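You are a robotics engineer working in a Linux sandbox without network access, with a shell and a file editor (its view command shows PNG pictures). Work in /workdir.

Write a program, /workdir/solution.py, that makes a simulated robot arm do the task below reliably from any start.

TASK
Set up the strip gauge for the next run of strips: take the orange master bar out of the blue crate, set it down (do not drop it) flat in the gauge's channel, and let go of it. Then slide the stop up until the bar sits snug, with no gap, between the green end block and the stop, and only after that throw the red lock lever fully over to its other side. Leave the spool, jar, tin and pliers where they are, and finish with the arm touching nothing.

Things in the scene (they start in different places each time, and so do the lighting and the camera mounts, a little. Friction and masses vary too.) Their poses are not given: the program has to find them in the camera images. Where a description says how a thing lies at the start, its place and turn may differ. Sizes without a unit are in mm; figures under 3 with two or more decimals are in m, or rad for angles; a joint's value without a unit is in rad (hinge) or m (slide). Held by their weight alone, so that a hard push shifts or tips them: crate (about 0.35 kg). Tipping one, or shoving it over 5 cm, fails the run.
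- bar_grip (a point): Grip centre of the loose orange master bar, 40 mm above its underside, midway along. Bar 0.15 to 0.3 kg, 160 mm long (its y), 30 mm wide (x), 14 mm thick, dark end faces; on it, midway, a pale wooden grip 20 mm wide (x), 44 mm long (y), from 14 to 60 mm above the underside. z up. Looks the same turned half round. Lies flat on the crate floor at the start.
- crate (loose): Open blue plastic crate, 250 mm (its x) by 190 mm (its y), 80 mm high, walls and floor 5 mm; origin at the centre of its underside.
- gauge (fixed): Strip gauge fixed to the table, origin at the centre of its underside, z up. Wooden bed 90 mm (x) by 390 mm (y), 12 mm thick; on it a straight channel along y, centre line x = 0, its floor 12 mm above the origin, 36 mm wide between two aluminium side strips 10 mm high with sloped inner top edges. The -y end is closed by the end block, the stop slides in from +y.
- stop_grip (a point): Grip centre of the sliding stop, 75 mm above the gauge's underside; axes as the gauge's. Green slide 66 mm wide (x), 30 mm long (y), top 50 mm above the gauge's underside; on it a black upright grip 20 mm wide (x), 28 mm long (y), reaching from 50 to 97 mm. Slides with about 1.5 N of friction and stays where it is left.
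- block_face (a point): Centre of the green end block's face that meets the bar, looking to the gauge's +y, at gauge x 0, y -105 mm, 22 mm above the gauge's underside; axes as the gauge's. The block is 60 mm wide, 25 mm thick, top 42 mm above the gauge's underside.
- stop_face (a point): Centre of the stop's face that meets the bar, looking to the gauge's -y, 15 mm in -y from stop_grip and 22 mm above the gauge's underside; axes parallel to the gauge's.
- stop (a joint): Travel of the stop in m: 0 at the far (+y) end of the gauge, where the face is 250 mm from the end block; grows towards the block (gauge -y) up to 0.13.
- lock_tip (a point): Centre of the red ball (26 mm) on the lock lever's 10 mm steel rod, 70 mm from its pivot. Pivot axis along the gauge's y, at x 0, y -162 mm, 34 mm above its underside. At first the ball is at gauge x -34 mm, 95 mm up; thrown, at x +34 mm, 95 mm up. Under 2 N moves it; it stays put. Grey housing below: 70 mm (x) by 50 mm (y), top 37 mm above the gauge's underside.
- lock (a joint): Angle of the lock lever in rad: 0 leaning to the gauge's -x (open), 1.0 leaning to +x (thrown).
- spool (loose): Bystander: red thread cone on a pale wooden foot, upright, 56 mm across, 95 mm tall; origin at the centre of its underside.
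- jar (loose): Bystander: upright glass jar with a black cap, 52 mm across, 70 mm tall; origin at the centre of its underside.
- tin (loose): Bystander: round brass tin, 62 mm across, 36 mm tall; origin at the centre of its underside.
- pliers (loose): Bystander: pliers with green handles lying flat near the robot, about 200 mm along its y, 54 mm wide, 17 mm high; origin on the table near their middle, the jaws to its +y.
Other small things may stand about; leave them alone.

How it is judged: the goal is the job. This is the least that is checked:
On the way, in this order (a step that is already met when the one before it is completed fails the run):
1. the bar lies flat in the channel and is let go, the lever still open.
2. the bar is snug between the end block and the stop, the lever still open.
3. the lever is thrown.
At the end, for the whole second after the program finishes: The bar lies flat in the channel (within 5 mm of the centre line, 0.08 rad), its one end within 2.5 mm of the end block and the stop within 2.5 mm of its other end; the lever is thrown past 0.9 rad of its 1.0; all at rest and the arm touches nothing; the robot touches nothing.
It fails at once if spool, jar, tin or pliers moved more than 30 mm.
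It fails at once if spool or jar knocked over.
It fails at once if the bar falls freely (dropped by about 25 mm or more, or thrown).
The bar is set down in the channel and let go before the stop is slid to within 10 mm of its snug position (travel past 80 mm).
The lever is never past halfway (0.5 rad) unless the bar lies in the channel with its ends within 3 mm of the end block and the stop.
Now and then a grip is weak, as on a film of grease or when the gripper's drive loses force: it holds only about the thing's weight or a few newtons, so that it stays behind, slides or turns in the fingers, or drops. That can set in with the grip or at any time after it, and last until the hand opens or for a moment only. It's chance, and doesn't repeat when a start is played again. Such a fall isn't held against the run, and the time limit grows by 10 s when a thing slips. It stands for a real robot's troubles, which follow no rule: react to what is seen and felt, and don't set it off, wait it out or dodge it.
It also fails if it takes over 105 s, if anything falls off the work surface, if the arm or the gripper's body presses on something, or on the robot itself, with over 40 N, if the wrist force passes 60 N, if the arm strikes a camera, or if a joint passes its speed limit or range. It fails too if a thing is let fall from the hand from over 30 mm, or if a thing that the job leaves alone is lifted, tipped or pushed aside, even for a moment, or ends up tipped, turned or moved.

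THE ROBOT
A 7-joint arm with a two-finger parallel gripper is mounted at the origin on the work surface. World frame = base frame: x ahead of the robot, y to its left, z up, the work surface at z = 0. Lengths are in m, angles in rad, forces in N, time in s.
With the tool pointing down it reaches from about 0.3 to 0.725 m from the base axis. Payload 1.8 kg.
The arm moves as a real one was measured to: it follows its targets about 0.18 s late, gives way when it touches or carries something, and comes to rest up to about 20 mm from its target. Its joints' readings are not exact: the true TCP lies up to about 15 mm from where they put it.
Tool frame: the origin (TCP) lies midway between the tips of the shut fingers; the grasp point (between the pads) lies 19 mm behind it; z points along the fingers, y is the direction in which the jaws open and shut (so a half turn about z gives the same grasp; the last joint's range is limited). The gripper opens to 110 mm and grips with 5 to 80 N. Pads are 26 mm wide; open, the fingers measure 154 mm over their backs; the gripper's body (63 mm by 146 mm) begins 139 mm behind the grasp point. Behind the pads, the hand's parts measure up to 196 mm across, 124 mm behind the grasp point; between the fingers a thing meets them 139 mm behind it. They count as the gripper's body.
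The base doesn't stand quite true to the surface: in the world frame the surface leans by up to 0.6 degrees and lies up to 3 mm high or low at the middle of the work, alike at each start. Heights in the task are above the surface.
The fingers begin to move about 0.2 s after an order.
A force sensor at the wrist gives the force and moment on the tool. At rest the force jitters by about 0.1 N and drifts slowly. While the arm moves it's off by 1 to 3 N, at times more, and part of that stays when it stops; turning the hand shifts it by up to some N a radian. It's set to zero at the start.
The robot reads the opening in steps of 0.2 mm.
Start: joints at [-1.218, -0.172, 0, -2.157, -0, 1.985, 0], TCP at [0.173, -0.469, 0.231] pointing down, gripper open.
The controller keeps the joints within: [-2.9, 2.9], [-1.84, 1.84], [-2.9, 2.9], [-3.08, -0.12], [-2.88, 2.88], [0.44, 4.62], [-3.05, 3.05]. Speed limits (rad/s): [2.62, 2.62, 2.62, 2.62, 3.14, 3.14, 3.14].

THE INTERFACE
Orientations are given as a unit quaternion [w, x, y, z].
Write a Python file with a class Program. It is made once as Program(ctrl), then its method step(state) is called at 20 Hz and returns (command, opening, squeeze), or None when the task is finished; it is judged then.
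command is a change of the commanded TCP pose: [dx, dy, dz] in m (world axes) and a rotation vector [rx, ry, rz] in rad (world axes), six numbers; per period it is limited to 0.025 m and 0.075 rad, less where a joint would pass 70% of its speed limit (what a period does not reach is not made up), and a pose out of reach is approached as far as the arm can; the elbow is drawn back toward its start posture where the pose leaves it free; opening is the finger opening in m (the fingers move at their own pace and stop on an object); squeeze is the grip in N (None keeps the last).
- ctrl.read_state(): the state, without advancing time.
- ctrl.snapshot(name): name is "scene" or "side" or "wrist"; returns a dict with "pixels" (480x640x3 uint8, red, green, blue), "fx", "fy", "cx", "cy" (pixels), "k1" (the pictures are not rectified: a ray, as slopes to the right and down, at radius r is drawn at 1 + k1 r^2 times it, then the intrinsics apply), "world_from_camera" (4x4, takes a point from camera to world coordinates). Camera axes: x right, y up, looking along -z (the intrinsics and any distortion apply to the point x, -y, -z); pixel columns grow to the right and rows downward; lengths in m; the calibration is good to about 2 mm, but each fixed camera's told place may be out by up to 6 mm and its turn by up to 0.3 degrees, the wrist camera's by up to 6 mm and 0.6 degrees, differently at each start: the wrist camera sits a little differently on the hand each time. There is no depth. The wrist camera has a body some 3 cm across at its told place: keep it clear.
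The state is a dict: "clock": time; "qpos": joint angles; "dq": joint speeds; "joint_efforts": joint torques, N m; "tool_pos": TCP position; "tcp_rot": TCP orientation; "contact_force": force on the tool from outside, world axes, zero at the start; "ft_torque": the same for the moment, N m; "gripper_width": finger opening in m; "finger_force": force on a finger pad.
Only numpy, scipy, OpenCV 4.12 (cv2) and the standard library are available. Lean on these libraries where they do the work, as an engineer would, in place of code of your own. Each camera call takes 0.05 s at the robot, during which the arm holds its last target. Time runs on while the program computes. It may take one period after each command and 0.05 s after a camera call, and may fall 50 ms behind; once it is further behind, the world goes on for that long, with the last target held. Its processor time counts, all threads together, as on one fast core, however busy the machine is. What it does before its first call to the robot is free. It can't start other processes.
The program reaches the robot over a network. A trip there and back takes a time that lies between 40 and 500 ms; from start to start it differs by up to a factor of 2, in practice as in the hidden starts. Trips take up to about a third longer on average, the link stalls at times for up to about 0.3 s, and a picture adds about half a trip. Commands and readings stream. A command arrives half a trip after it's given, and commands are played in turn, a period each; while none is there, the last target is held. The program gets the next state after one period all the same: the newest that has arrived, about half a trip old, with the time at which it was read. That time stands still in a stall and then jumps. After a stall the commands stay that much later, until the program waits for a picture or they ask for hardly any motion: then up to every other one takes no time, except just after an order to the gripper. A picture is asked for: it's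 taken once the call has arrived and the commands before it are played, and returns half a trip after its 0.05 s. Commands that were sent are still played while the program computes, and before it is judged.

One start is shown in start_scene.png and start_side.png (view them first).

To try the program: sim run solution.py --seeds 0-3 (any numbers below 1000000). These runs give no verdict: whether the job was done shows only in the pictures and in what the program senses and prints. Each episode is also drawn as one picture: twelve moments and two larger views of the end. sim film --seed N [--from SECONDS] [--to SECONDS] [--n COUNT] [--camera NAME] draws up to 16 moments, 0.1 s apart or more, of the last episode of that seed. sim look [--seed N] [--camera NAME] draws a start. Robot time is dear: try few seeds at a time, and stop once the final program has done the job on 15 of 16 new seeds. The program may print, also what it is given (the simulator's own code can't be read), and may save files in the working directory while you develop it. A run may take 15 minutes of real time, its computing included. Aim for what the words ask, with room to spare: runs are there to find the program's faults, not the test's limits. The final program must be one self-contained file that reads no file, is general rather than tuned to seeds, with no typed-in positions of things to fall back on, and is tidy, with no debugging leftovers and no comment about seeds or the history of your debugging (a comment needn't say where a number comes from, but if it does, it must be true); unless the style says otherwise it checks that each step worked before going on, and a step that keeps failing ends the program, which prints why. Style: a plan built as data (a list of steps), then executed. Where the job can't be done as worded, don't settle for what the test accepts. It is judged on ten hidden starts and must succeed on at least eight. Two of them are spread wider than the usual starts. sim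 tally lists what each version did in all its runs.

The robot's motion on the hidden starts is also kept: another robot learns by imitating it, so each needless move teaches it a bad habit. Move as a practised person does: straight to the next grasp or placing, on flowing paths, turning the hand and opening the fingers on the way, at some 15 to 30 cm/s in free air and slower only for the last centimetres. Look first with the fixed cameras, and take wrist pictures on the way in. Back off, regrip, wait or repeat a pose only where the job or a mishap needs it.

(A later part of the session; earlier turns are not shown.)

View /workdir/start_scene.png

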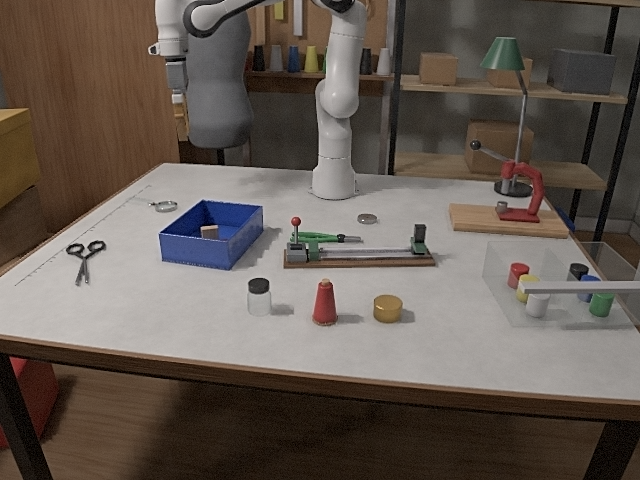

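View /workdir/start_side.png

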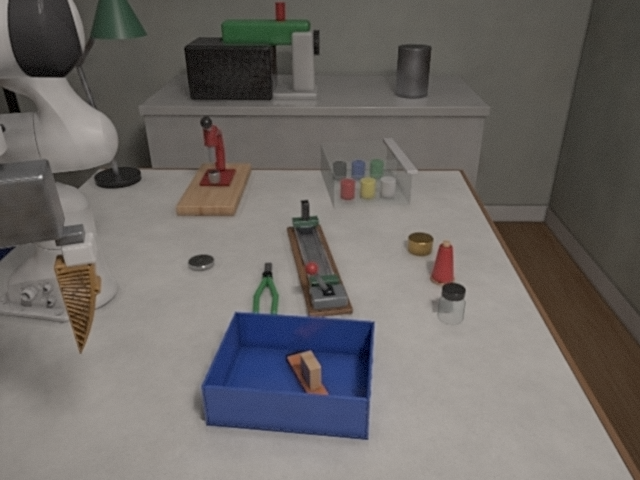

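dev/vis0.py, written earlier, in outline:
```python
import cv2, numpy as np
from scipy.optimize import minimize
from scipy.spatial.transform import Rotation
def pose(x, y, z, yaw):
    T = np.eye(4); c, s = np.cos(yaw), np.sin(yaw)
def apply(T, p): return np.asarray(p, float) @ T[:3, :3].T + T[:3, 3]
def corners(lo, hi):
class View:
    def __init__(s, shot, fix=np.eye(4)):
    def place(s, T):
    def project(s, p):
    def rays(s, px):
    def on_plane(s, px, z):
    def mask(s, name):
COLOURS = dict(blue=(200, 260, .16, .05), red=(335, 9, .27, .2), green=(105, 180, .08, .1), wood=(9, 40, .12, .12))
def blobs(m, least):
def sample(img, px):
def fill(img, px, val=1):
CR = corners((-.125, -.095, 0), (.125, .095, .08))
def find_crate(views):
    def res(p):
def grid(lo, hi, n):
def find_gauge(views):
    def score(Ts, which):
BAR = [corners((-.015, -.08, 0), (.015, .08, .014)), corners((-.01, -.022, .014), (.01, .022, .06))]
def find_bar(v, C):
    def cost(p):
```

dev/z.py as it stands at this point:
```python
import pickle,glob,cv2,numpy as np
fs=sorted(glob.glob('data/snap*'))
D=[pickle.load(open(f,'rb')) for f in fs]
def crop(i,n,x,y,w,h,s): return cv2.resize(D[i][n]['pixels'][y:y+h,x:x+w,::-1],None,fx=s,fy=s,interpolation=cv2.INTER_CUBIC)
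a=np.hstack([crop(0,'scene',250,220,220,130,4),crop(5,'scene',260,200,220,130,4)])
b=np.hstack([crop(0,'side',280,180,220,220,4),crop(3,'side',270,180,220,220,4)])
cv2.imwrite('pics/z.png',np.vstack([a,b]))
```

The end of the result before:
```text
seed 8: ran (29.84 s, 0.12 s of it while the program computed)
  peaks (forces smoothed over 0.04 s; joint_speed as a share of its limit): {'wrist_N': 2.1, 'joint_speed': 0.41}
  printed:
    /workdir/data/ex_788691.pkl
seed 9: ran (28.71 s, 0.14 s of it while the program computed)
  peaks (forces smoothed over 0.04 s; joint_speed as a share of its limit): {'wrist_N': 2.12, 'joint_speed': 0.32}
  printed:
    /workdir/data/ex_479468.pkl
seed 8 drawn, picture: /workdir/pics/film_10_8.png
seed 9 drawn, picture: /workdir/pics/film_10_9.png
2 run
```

```bash
cd /workdir; python3 -c "import matplotlib" ; cat > dev/plot.py <<'E'
import cv2,numpy as np
def plot(series,path,w=1800,h=220):
    out=[]
    for name,t,ys in series:
        im=np.full((h,w,3),255,np.uint8); ys=np.array(ys,float); ys=ys.reshape(len(t),-1); t=np.array(t)
        lo,hi=np.nanmin(ys),np.nanmax(ys); hi+=1e-9
        X=lambda a:(50+(a-t[0])/(t[-1]-t[0])*(w-60)); Y=lambda a:(h-15-(a-lo)/(hi-lo)*(h-30))
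        st=10**np.floor(np.log10(hi-lo)); st=st/2 if (hi-lo)/st<4 else st
        for v in np.arange(np.ceil(lo/st)*st,hi,st):
            cv2.line(im,(50,int(Y(v))),(w,int(Y(v))),(170,)*3 if abs(v)<1e-9 else (225,)*3); cv2.putText(im,'%.3g'%round(v,6),(2,int(Y(v))+4),0,.4,(0,0,0))
        for v in np.arange(np.ceil(t[0]),t[-1]):
            cv2.line(im,(int(X(v)),0),(int(X(v)),h),(225,)*3); cv2.putText(im,'%d'%v,(int(X(v)),h-2),0,.4,(0,0,0))
        for k in range(ys.shape[1]):
            cv2.polylines(im,[np.c_[X(t),Y(ys[:,k])].astype(np.int32)],False,[(0,0,255),(0,160,0),(255,0,0),(0,0,0),(200,0,200),(0,150,200),(150,150,0)][k],1,cv2.LINE_AA)
        cv2.putText(im,name,(60,14),0,.5,(0,0,0)); out.append(im)
    cv2.imwrite(path,np.vstack(out))
E
cat > dev/t2.py <<'E'
import pickle,glob
from vis0 import *
from plot import plot
S=[];rows=[]
for f in ('data/ex_788691.pkl','data/ex_479468.pkl'):
    d=pickle.load(open(f,'rb')); L=d['log']
    c=np.array([l[0] for l in L]); p=np.array([l[1]['tool_pos'] for l in L]); t=np.arange(len(L))*.05
    R=Rotation.from_quat([l[1]['tcp_rot'] for l in L],scalar_first=True)
    Rc=Rotation.from_euler('xz',np.c_[np.full(len(L),np.pi),c[:,3]])
    k=9; cs=np.r_[c[:1].repeat(k,0),c[:-k]]; Rc=Rotation.from_euler('xz',np.c_[np.full(len(L),np.pi),cs[:,3]])
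    S+=[('cmd',t,c[:,:3]),('p-cmd(-9) mm',t,np.clip((p-cs[:,:3])*1e3,-25,25)),('rot err',t,np.clip((R*Rc.inv()).as_rotvec(),-.06,.06)),('F',t,[l[1]['contact_force'] for l in L])]
    ims=[x[1]['pixels'][...,::-1] for x in d['pics'][3:]]
    cv2.imwrite('pics/w%s.png'%f[8],np.vstack([np.hstack(ims[:3]),np.hstack(ims[3:6]),np.hstack(ims[6:]+[ims[0]*0])]))
    print([(x[0],x[3]*.05,x[2]['clock']) for x in d['pics']])
    print(np.round(np.array([l[1]['clock'] for l in L][:90]),2)); print(np.array([l[1]['gripper_width'] for l in L][:40]))
plot(S,'pics/z.png')
E
python3 dev/t2.py
```

View /workdir/pics/z.png

View /workdir/pics/w7.png

View /workdir/pics/w4.png

```text
[('scene', 0.0, 0.2583), ('side', 0.0, 0.6167), ('start', 0.0, 0.975), ('bar0', 3.0, 4.4583), ('bar1', 3.95, 5.7667), ('bar2', 5.9, 8.075), ('g0', 10.05, 12.5833), ('g1', 12.3, 15.1917), ('g2', 19.450000000000003, 22.7083), ('stop', 21.85, 25.475), ('lever', 24.450000000000003, 28.4417)]
[0.   1.15 1.2  1.25 1.3  1.35 1.4  1.45 1.5  1.55 1.6  1.65 1.7  1.75
 1.8  1.85 1.9  1.95 2.   2.05 2.1  2.15 2.2  2.25 2.3  2.35 2.4  2.45
 2.5  2.55 2.6  2.65 2.7  2.75 2.8  2.85 2.9  2.95 3.   3.05 3.1  3.15
 3.2  3.25 3.3  3.35 3.4  3.45 3.5  3.55 3.6  3.65 3.7  3.75 3.8  3.85
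 3.9  3.95 4.   4.05 4.1  4.51 4.56 4.61 4.66 4.71 4.76 4.81 4.86 4.91
 4.96 5.01 5.06 5.11 5.16 5.21 5.26 5.31 5.36 5.41 5.82 5.87 5.92 5.97
 6.02 6.07 6.12 6.17 6.22 6.27]
[0.110528 0.110528 0.110528 0.110528 0.110528 0.110528 0.110528 0.110528
 0.110528 0.103664 0.087648 0.068288 0.053328 0.047872 0.045936 0.045408
 0.045056 0.045056 0.045056 0.045056 0.045056 0.045056 0.045056 0.045056
 0.045056 0.045056 0.045056 0.045056 0.045056 0.045056 0.045056 0.045056
 0.045056 0.045056 0.045056 0.045056 0.045056 0.045056 0.045056 0.045056]
[('scene', 0.0, 0.2583), ('side', 0.0, 0.625), ('start', 0.0, 0.9833), ('bar0', 2.2, 3.6917), ('bar1', 3.1500000000000004, 5.0083), ('bar2', 5.1000000000000005, 7.325), ('g0', 8.85, 11.4417), ('g1', 11.100000000000001, 14.0583), ('g2', 18.25, 21.575), ('stop', 20.650000000000002, 24.3417), ('lever', 23.25, 27.3083)]
[0.   1.18 1.23 1.27 1.32 1.37 1.42 1.48 1.52 1.58 1.62 1.68 1.72 1.78
 1.82 1.88 1.92 1.98 2.02 2.08 2.12 2.17 2.22 2.28 2.33 2.38 2.42 2.48
 2.52 2.58 2.62 2.68 2.72 2.78 2.82 2.88 2.92 2.98 3.02 3.07 3.12 3.18
 3.22 3.28 3.32 3.74 3.79 3.84 3.89 3.94 3.99 4.04 4.09 4.14 4.19 4.24
 4.29 4.34 4.39 4.44 4.49 4.54 4.59 4.64 5.06 5.11 5.16 5.21 5.26 5.31
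 5.36 5.41 5.46 5.51 5.56 5.61 5.66 5.71 5.76 5.81 5.86 5.91 5.96 6.01
 6.06 6.11 6.16 6.21 6.26 6.31]
[0.110528 0.110528 0.110528 0.110528 0.110528 0.110528 0.110528 0.110528
 0.110528 0.103664 0.087648 0.068288 0.053328 0.047872 0.045936 0.045408
 0.045056 0.045056 0.045056 0.045056 0.045056 0.045056 0.045056 0.045056
 0.045056 0.045056 0.045056 0.045056 0.045056 0.045056 0.045056 0.045056
 0.045056 0.045056 0.045056 0.045056 0.045056 0.045056 0.045056 0.045056]
Traceback (most recent call last):
  File "<string>", line 1, in <module>
    import matplotlib
ModuleNotFoundError: No module named 'matplotlib'
```

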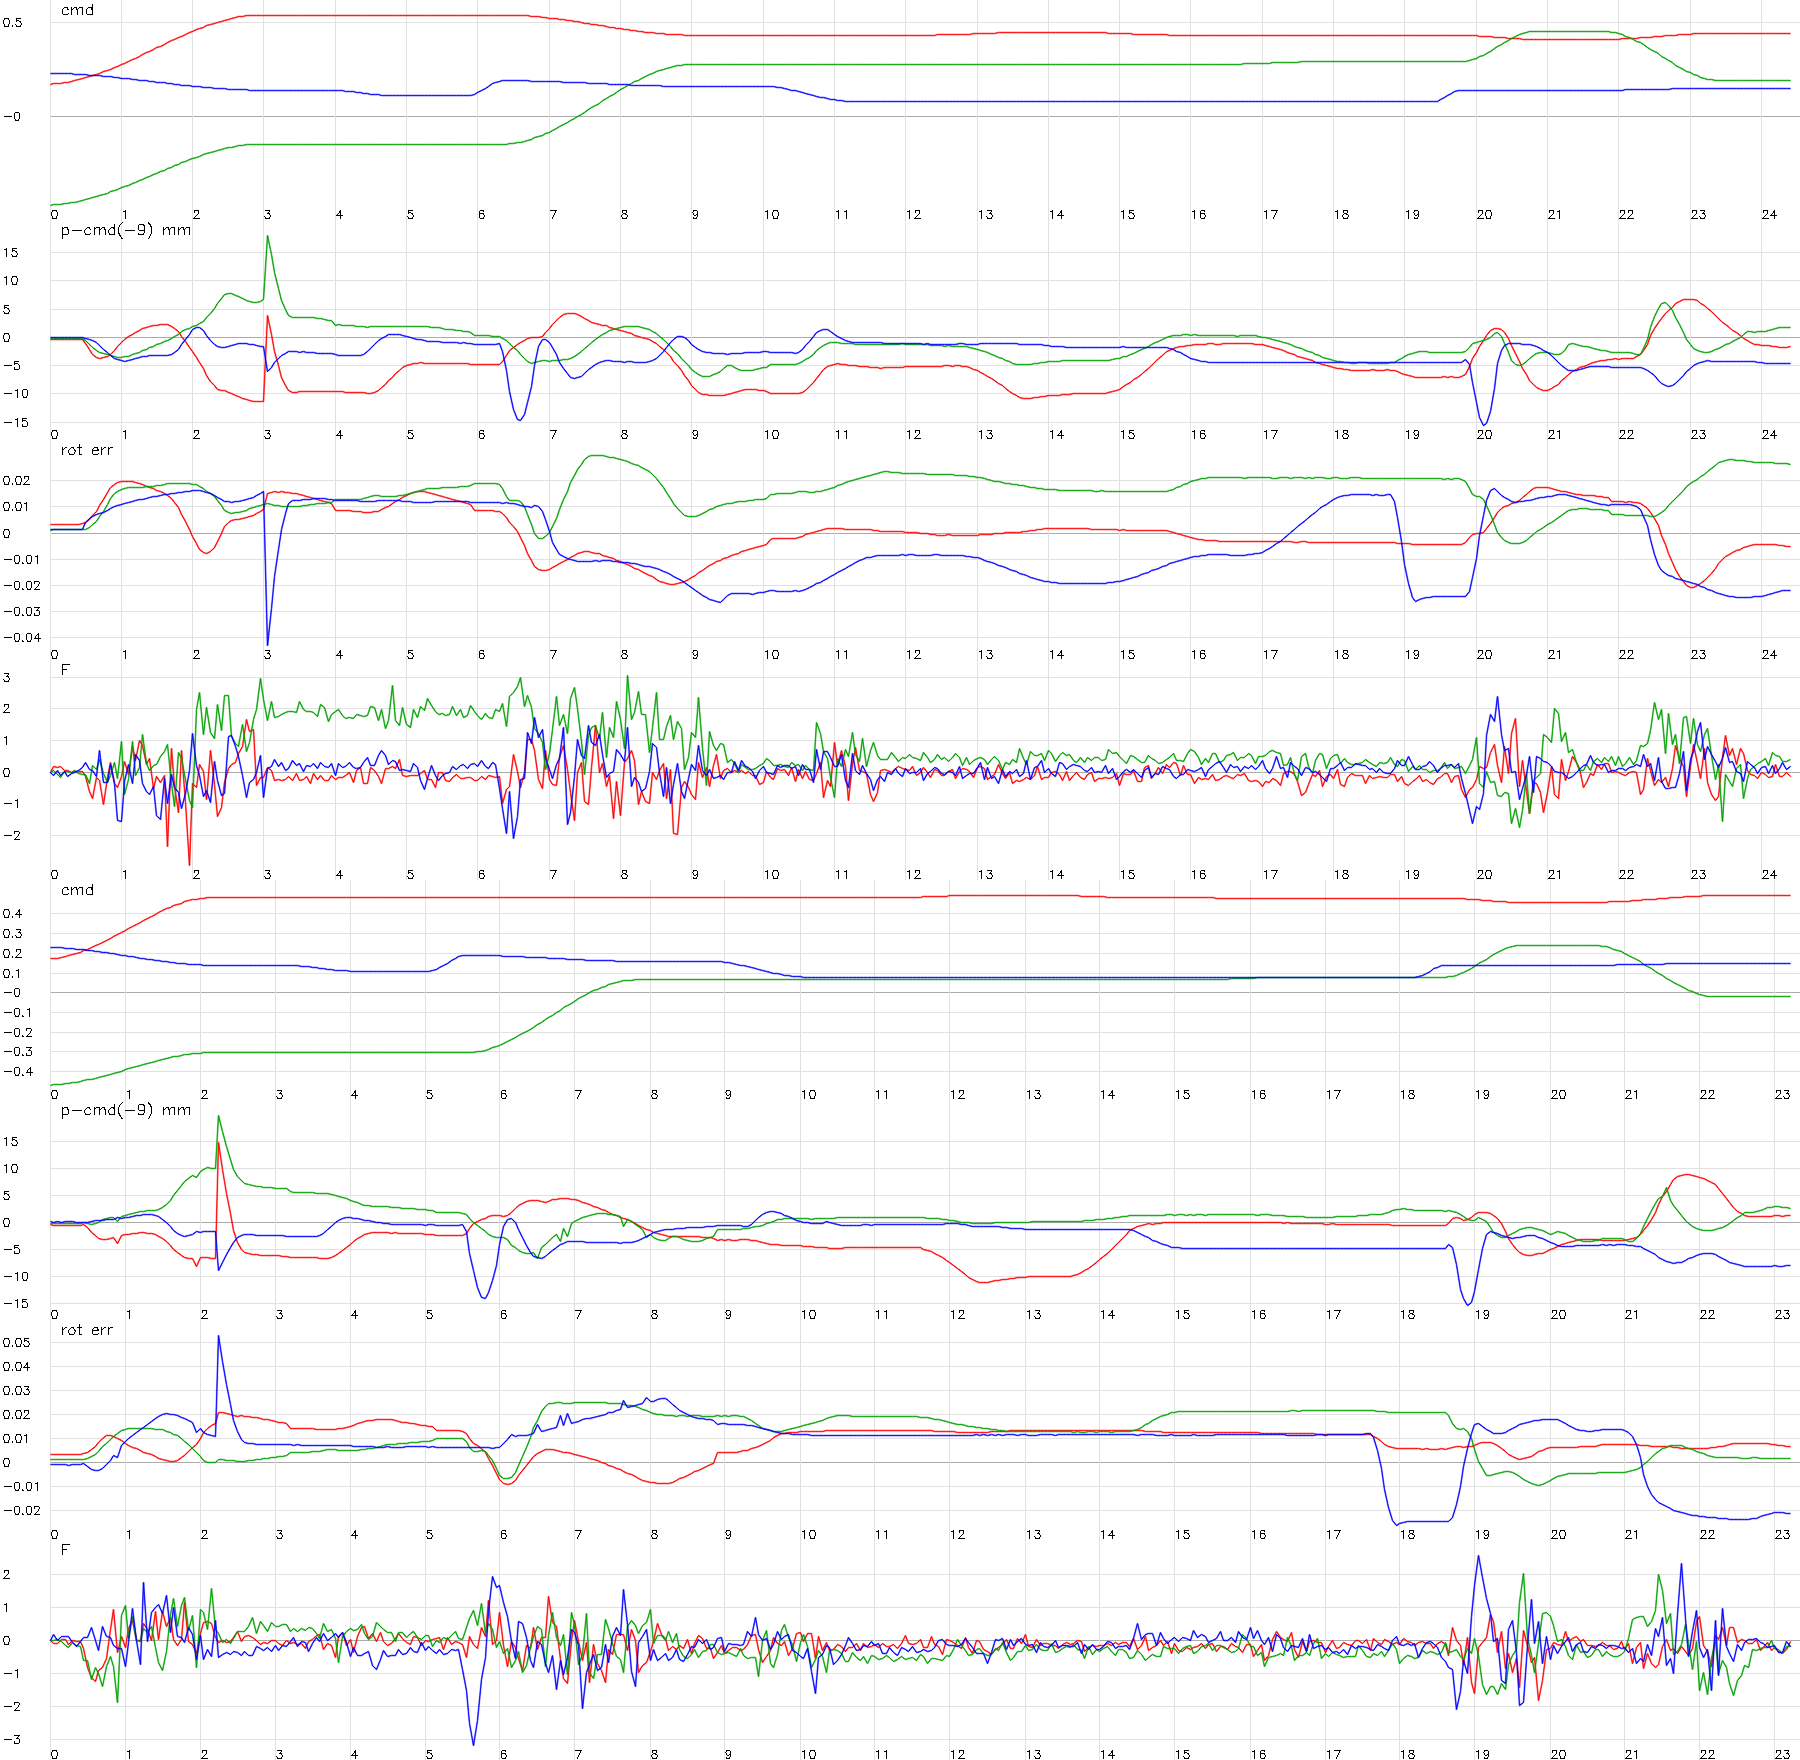

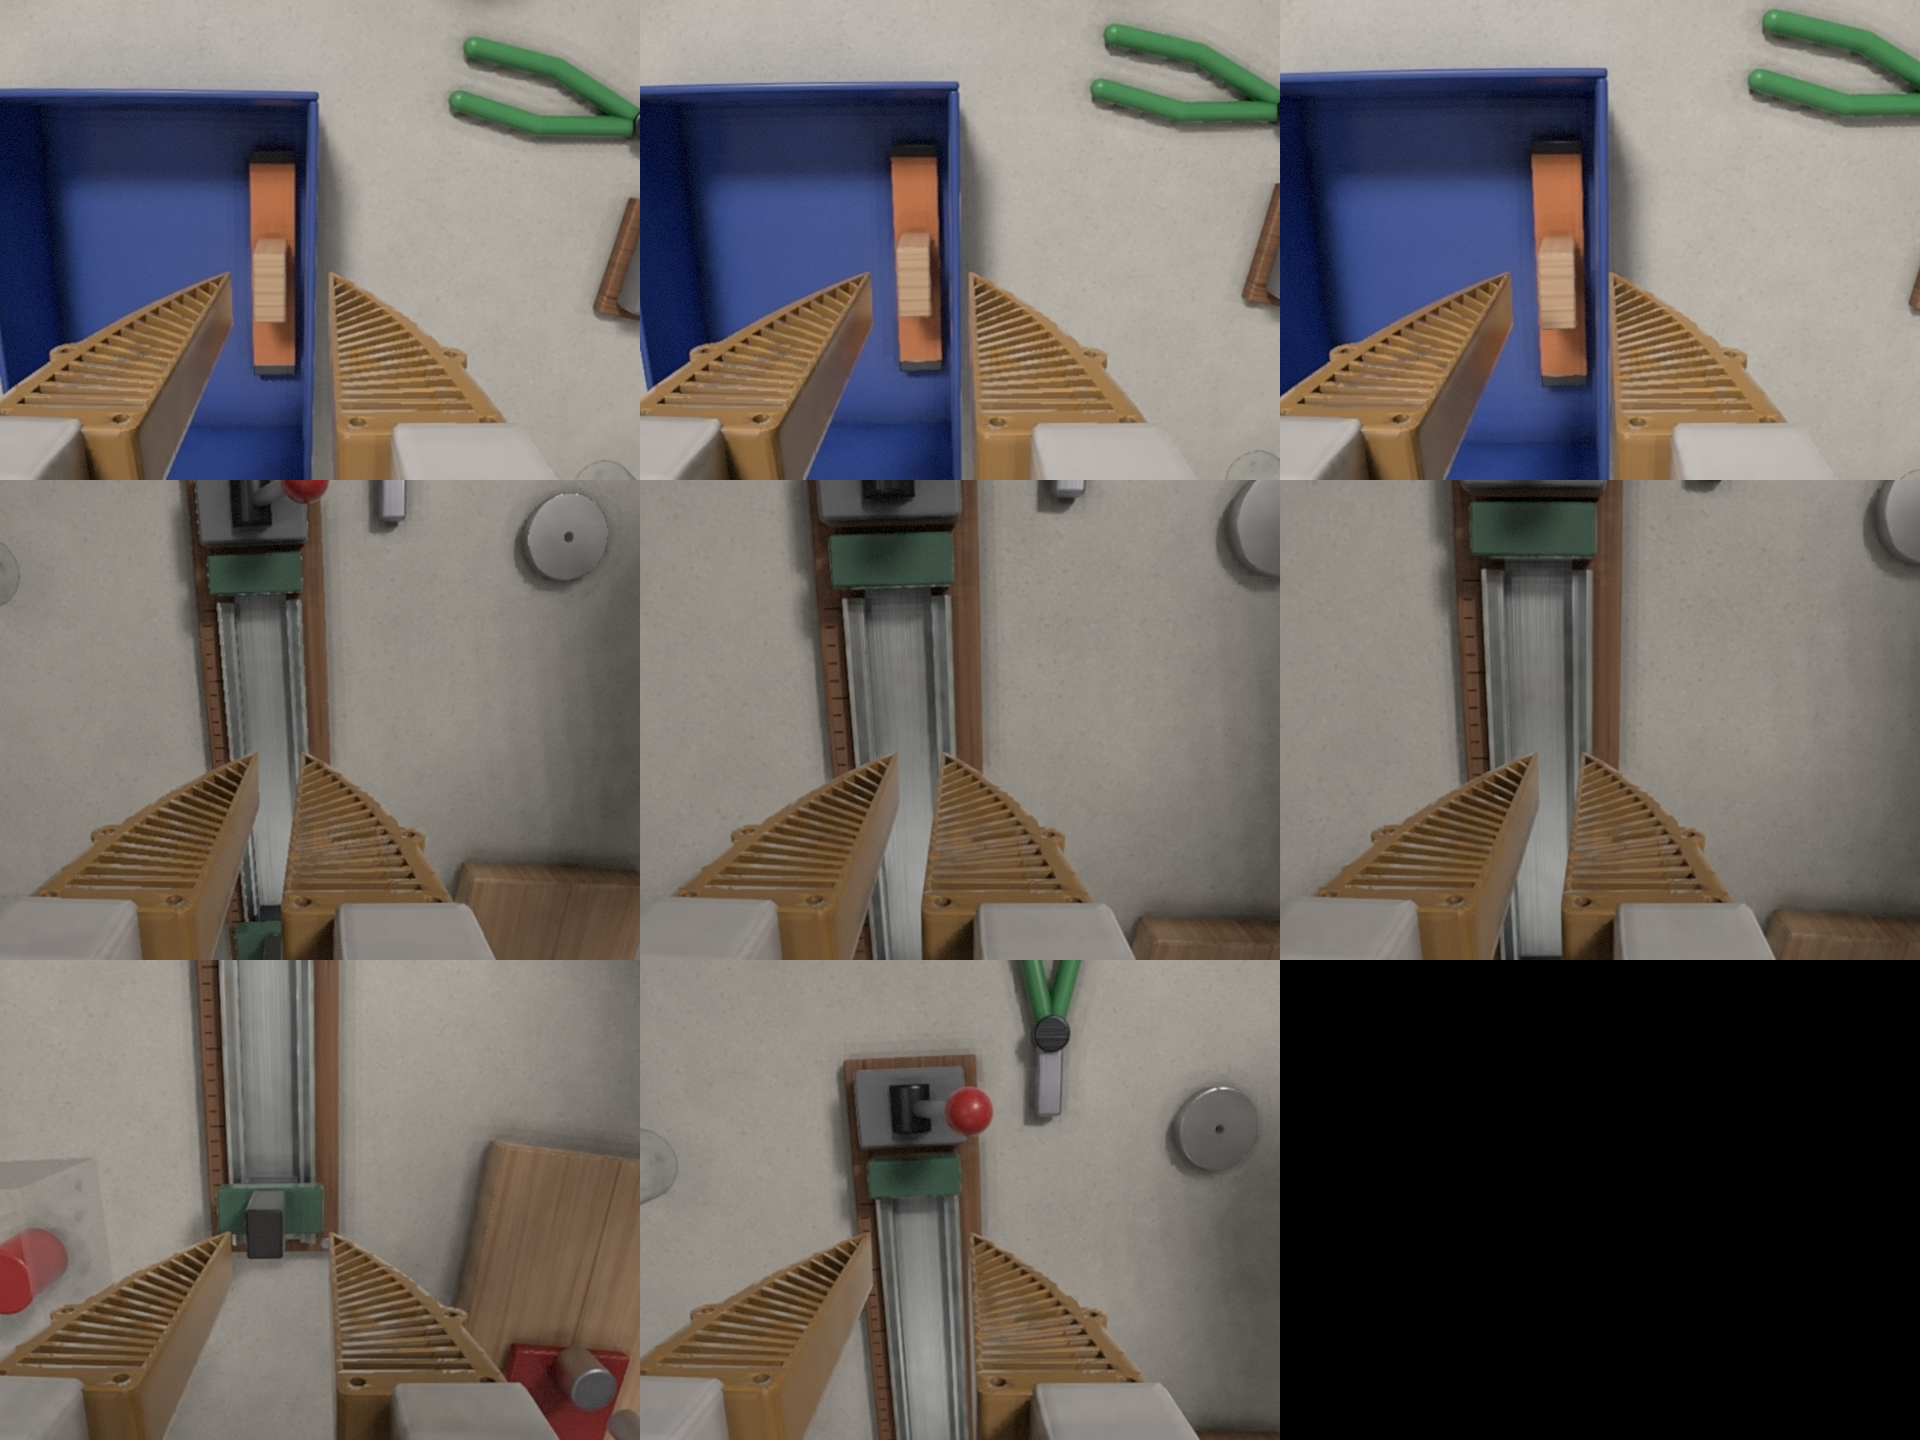

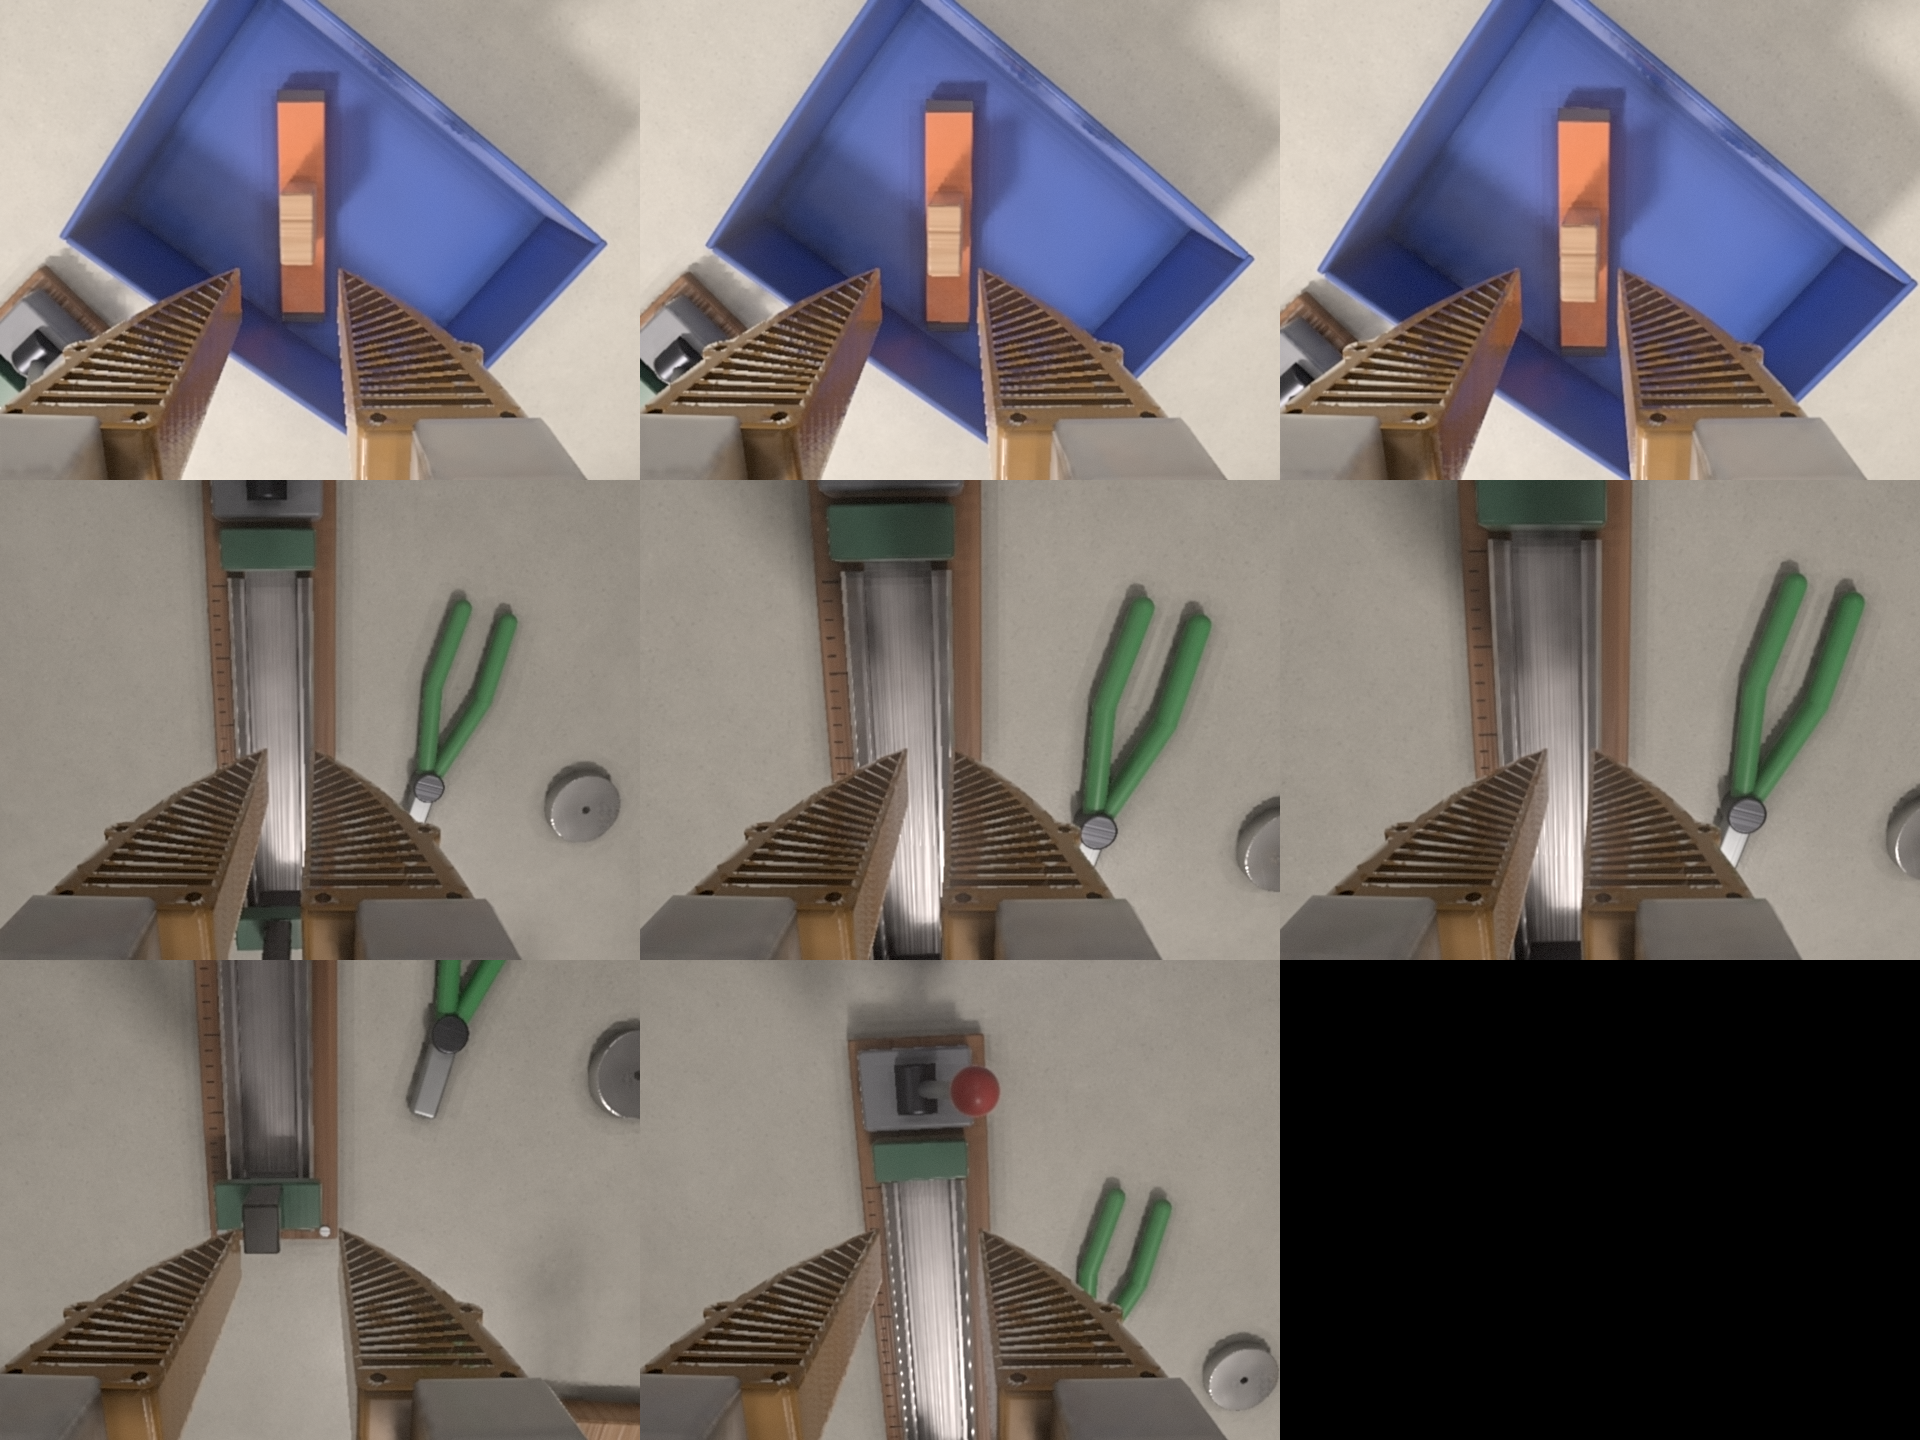

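```bash
cd /workdir; cat > dev/kin.py <<'E'
import numpy as np
from scipy.spatial.transform import Rotation
DH=[(0,.333,0),(0,0,-1),(0,.316,1),(.0825,0,1),(-.0825,.384,-1),(0,0,1),(.088,0,1)]
def frames(q):
    T=np.eye(4);out=[]
    for (a,d,k),t in zip(DH,q):
        ca,sa=(1,0) if k==0 else (0,k); c,s=np.cos(t),np.sin(t)
        T=T@np.array([[c,-s,0,a],[s*ca,c*ca,-sa,-d*sa],[s*sa,c*sa,ca,d*ca],[0,0,0,1]]);out.append(T)
    return out
def jac(q,p):
    F=np.array(frames(q)); z=F[:,:3,2]
    return np.vstack([np.cross(z,p-F[:,:3,3]).T,z.T])
E
cat > dev/t3.py <<'E'
import pickle,glob
from kin import *
from plot import plot
np.set_printoptions(precision=4,suppress=True)
S=[]
for f in ('data/ex_788691.pkl','data/ex_479468.pkl'):
    d=pickle.load(open(f,'rb')); L=d['log']
    for l in L[::200]:
        st=l[1];F=frames(st['qpos'])[-1]; print(F[:3,:3].T@(st['tool_pos']-F[:3,3]), Rotation.from_matrix(F[:3,:3].T@Rotation.from_quat(st['tcp_rot'],scalar_first=True).as_matrix()).as_rotvec())
    c=np.array([l[0] for l in L]); t=np.arange(len(L))*.05; q=np.array([l[1]['qpos'] for l in L])
    k=9; cs=np.r_[c[:1].repeat(k,0),c[:-k]]; Rc=Rotation.from_euler('xz',np.c_[np.full(len(L),np.pi),cs[:,3]])
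    R=Rotation.from_quat([l[1]['tcp_rot'] for l in L],scalar_first=True); p=np.array([l[1]['tool_pos'] for l in L])
    e=np.c_[p-cs[:,:3],(R*Rc.inv()).as_rotvec()]
    eq=np.array([np.linalg.solve(jac(a,b)[:,[0,1,3,4,5,6]],x) for a,b,x in zip(q,p,e)])
    dq=np.array([l[1]['dq'] for l in L])
    S+=[('q3 q5',t,q[:,[2,4]]),('eq 1 2 4',t,np.clip(eq[:,:3],-.03,.03)),('dq 1 2 4',t,np.clip(dq[:,[0,1,3]],-.1,.1)),('eq 5 6 7',t,np.clip(eq[:,3:],-.04,.04)),('dq 567',t,np.clip(dq[:,4:],-.1,.1))]
plot(S,'pics/z.png',h=190)
E
python3 dev/t3.py
```

View /workdir/pics/z.png

```text
[ 0.     -0.      0.3483] [0. 0. 0.]
[-0.      0.      0.3483] [-0. -0.  0.]
[-0.      0.      0.3483] [-0. -0.  0.]
[ 0.     -0.      0.3483] [0. 0. 0.]
[-0.     -0.      0.3483] [ 0. -0. -0.]
[-0.      0.      0.3483] [-0. -0.  0.]
```

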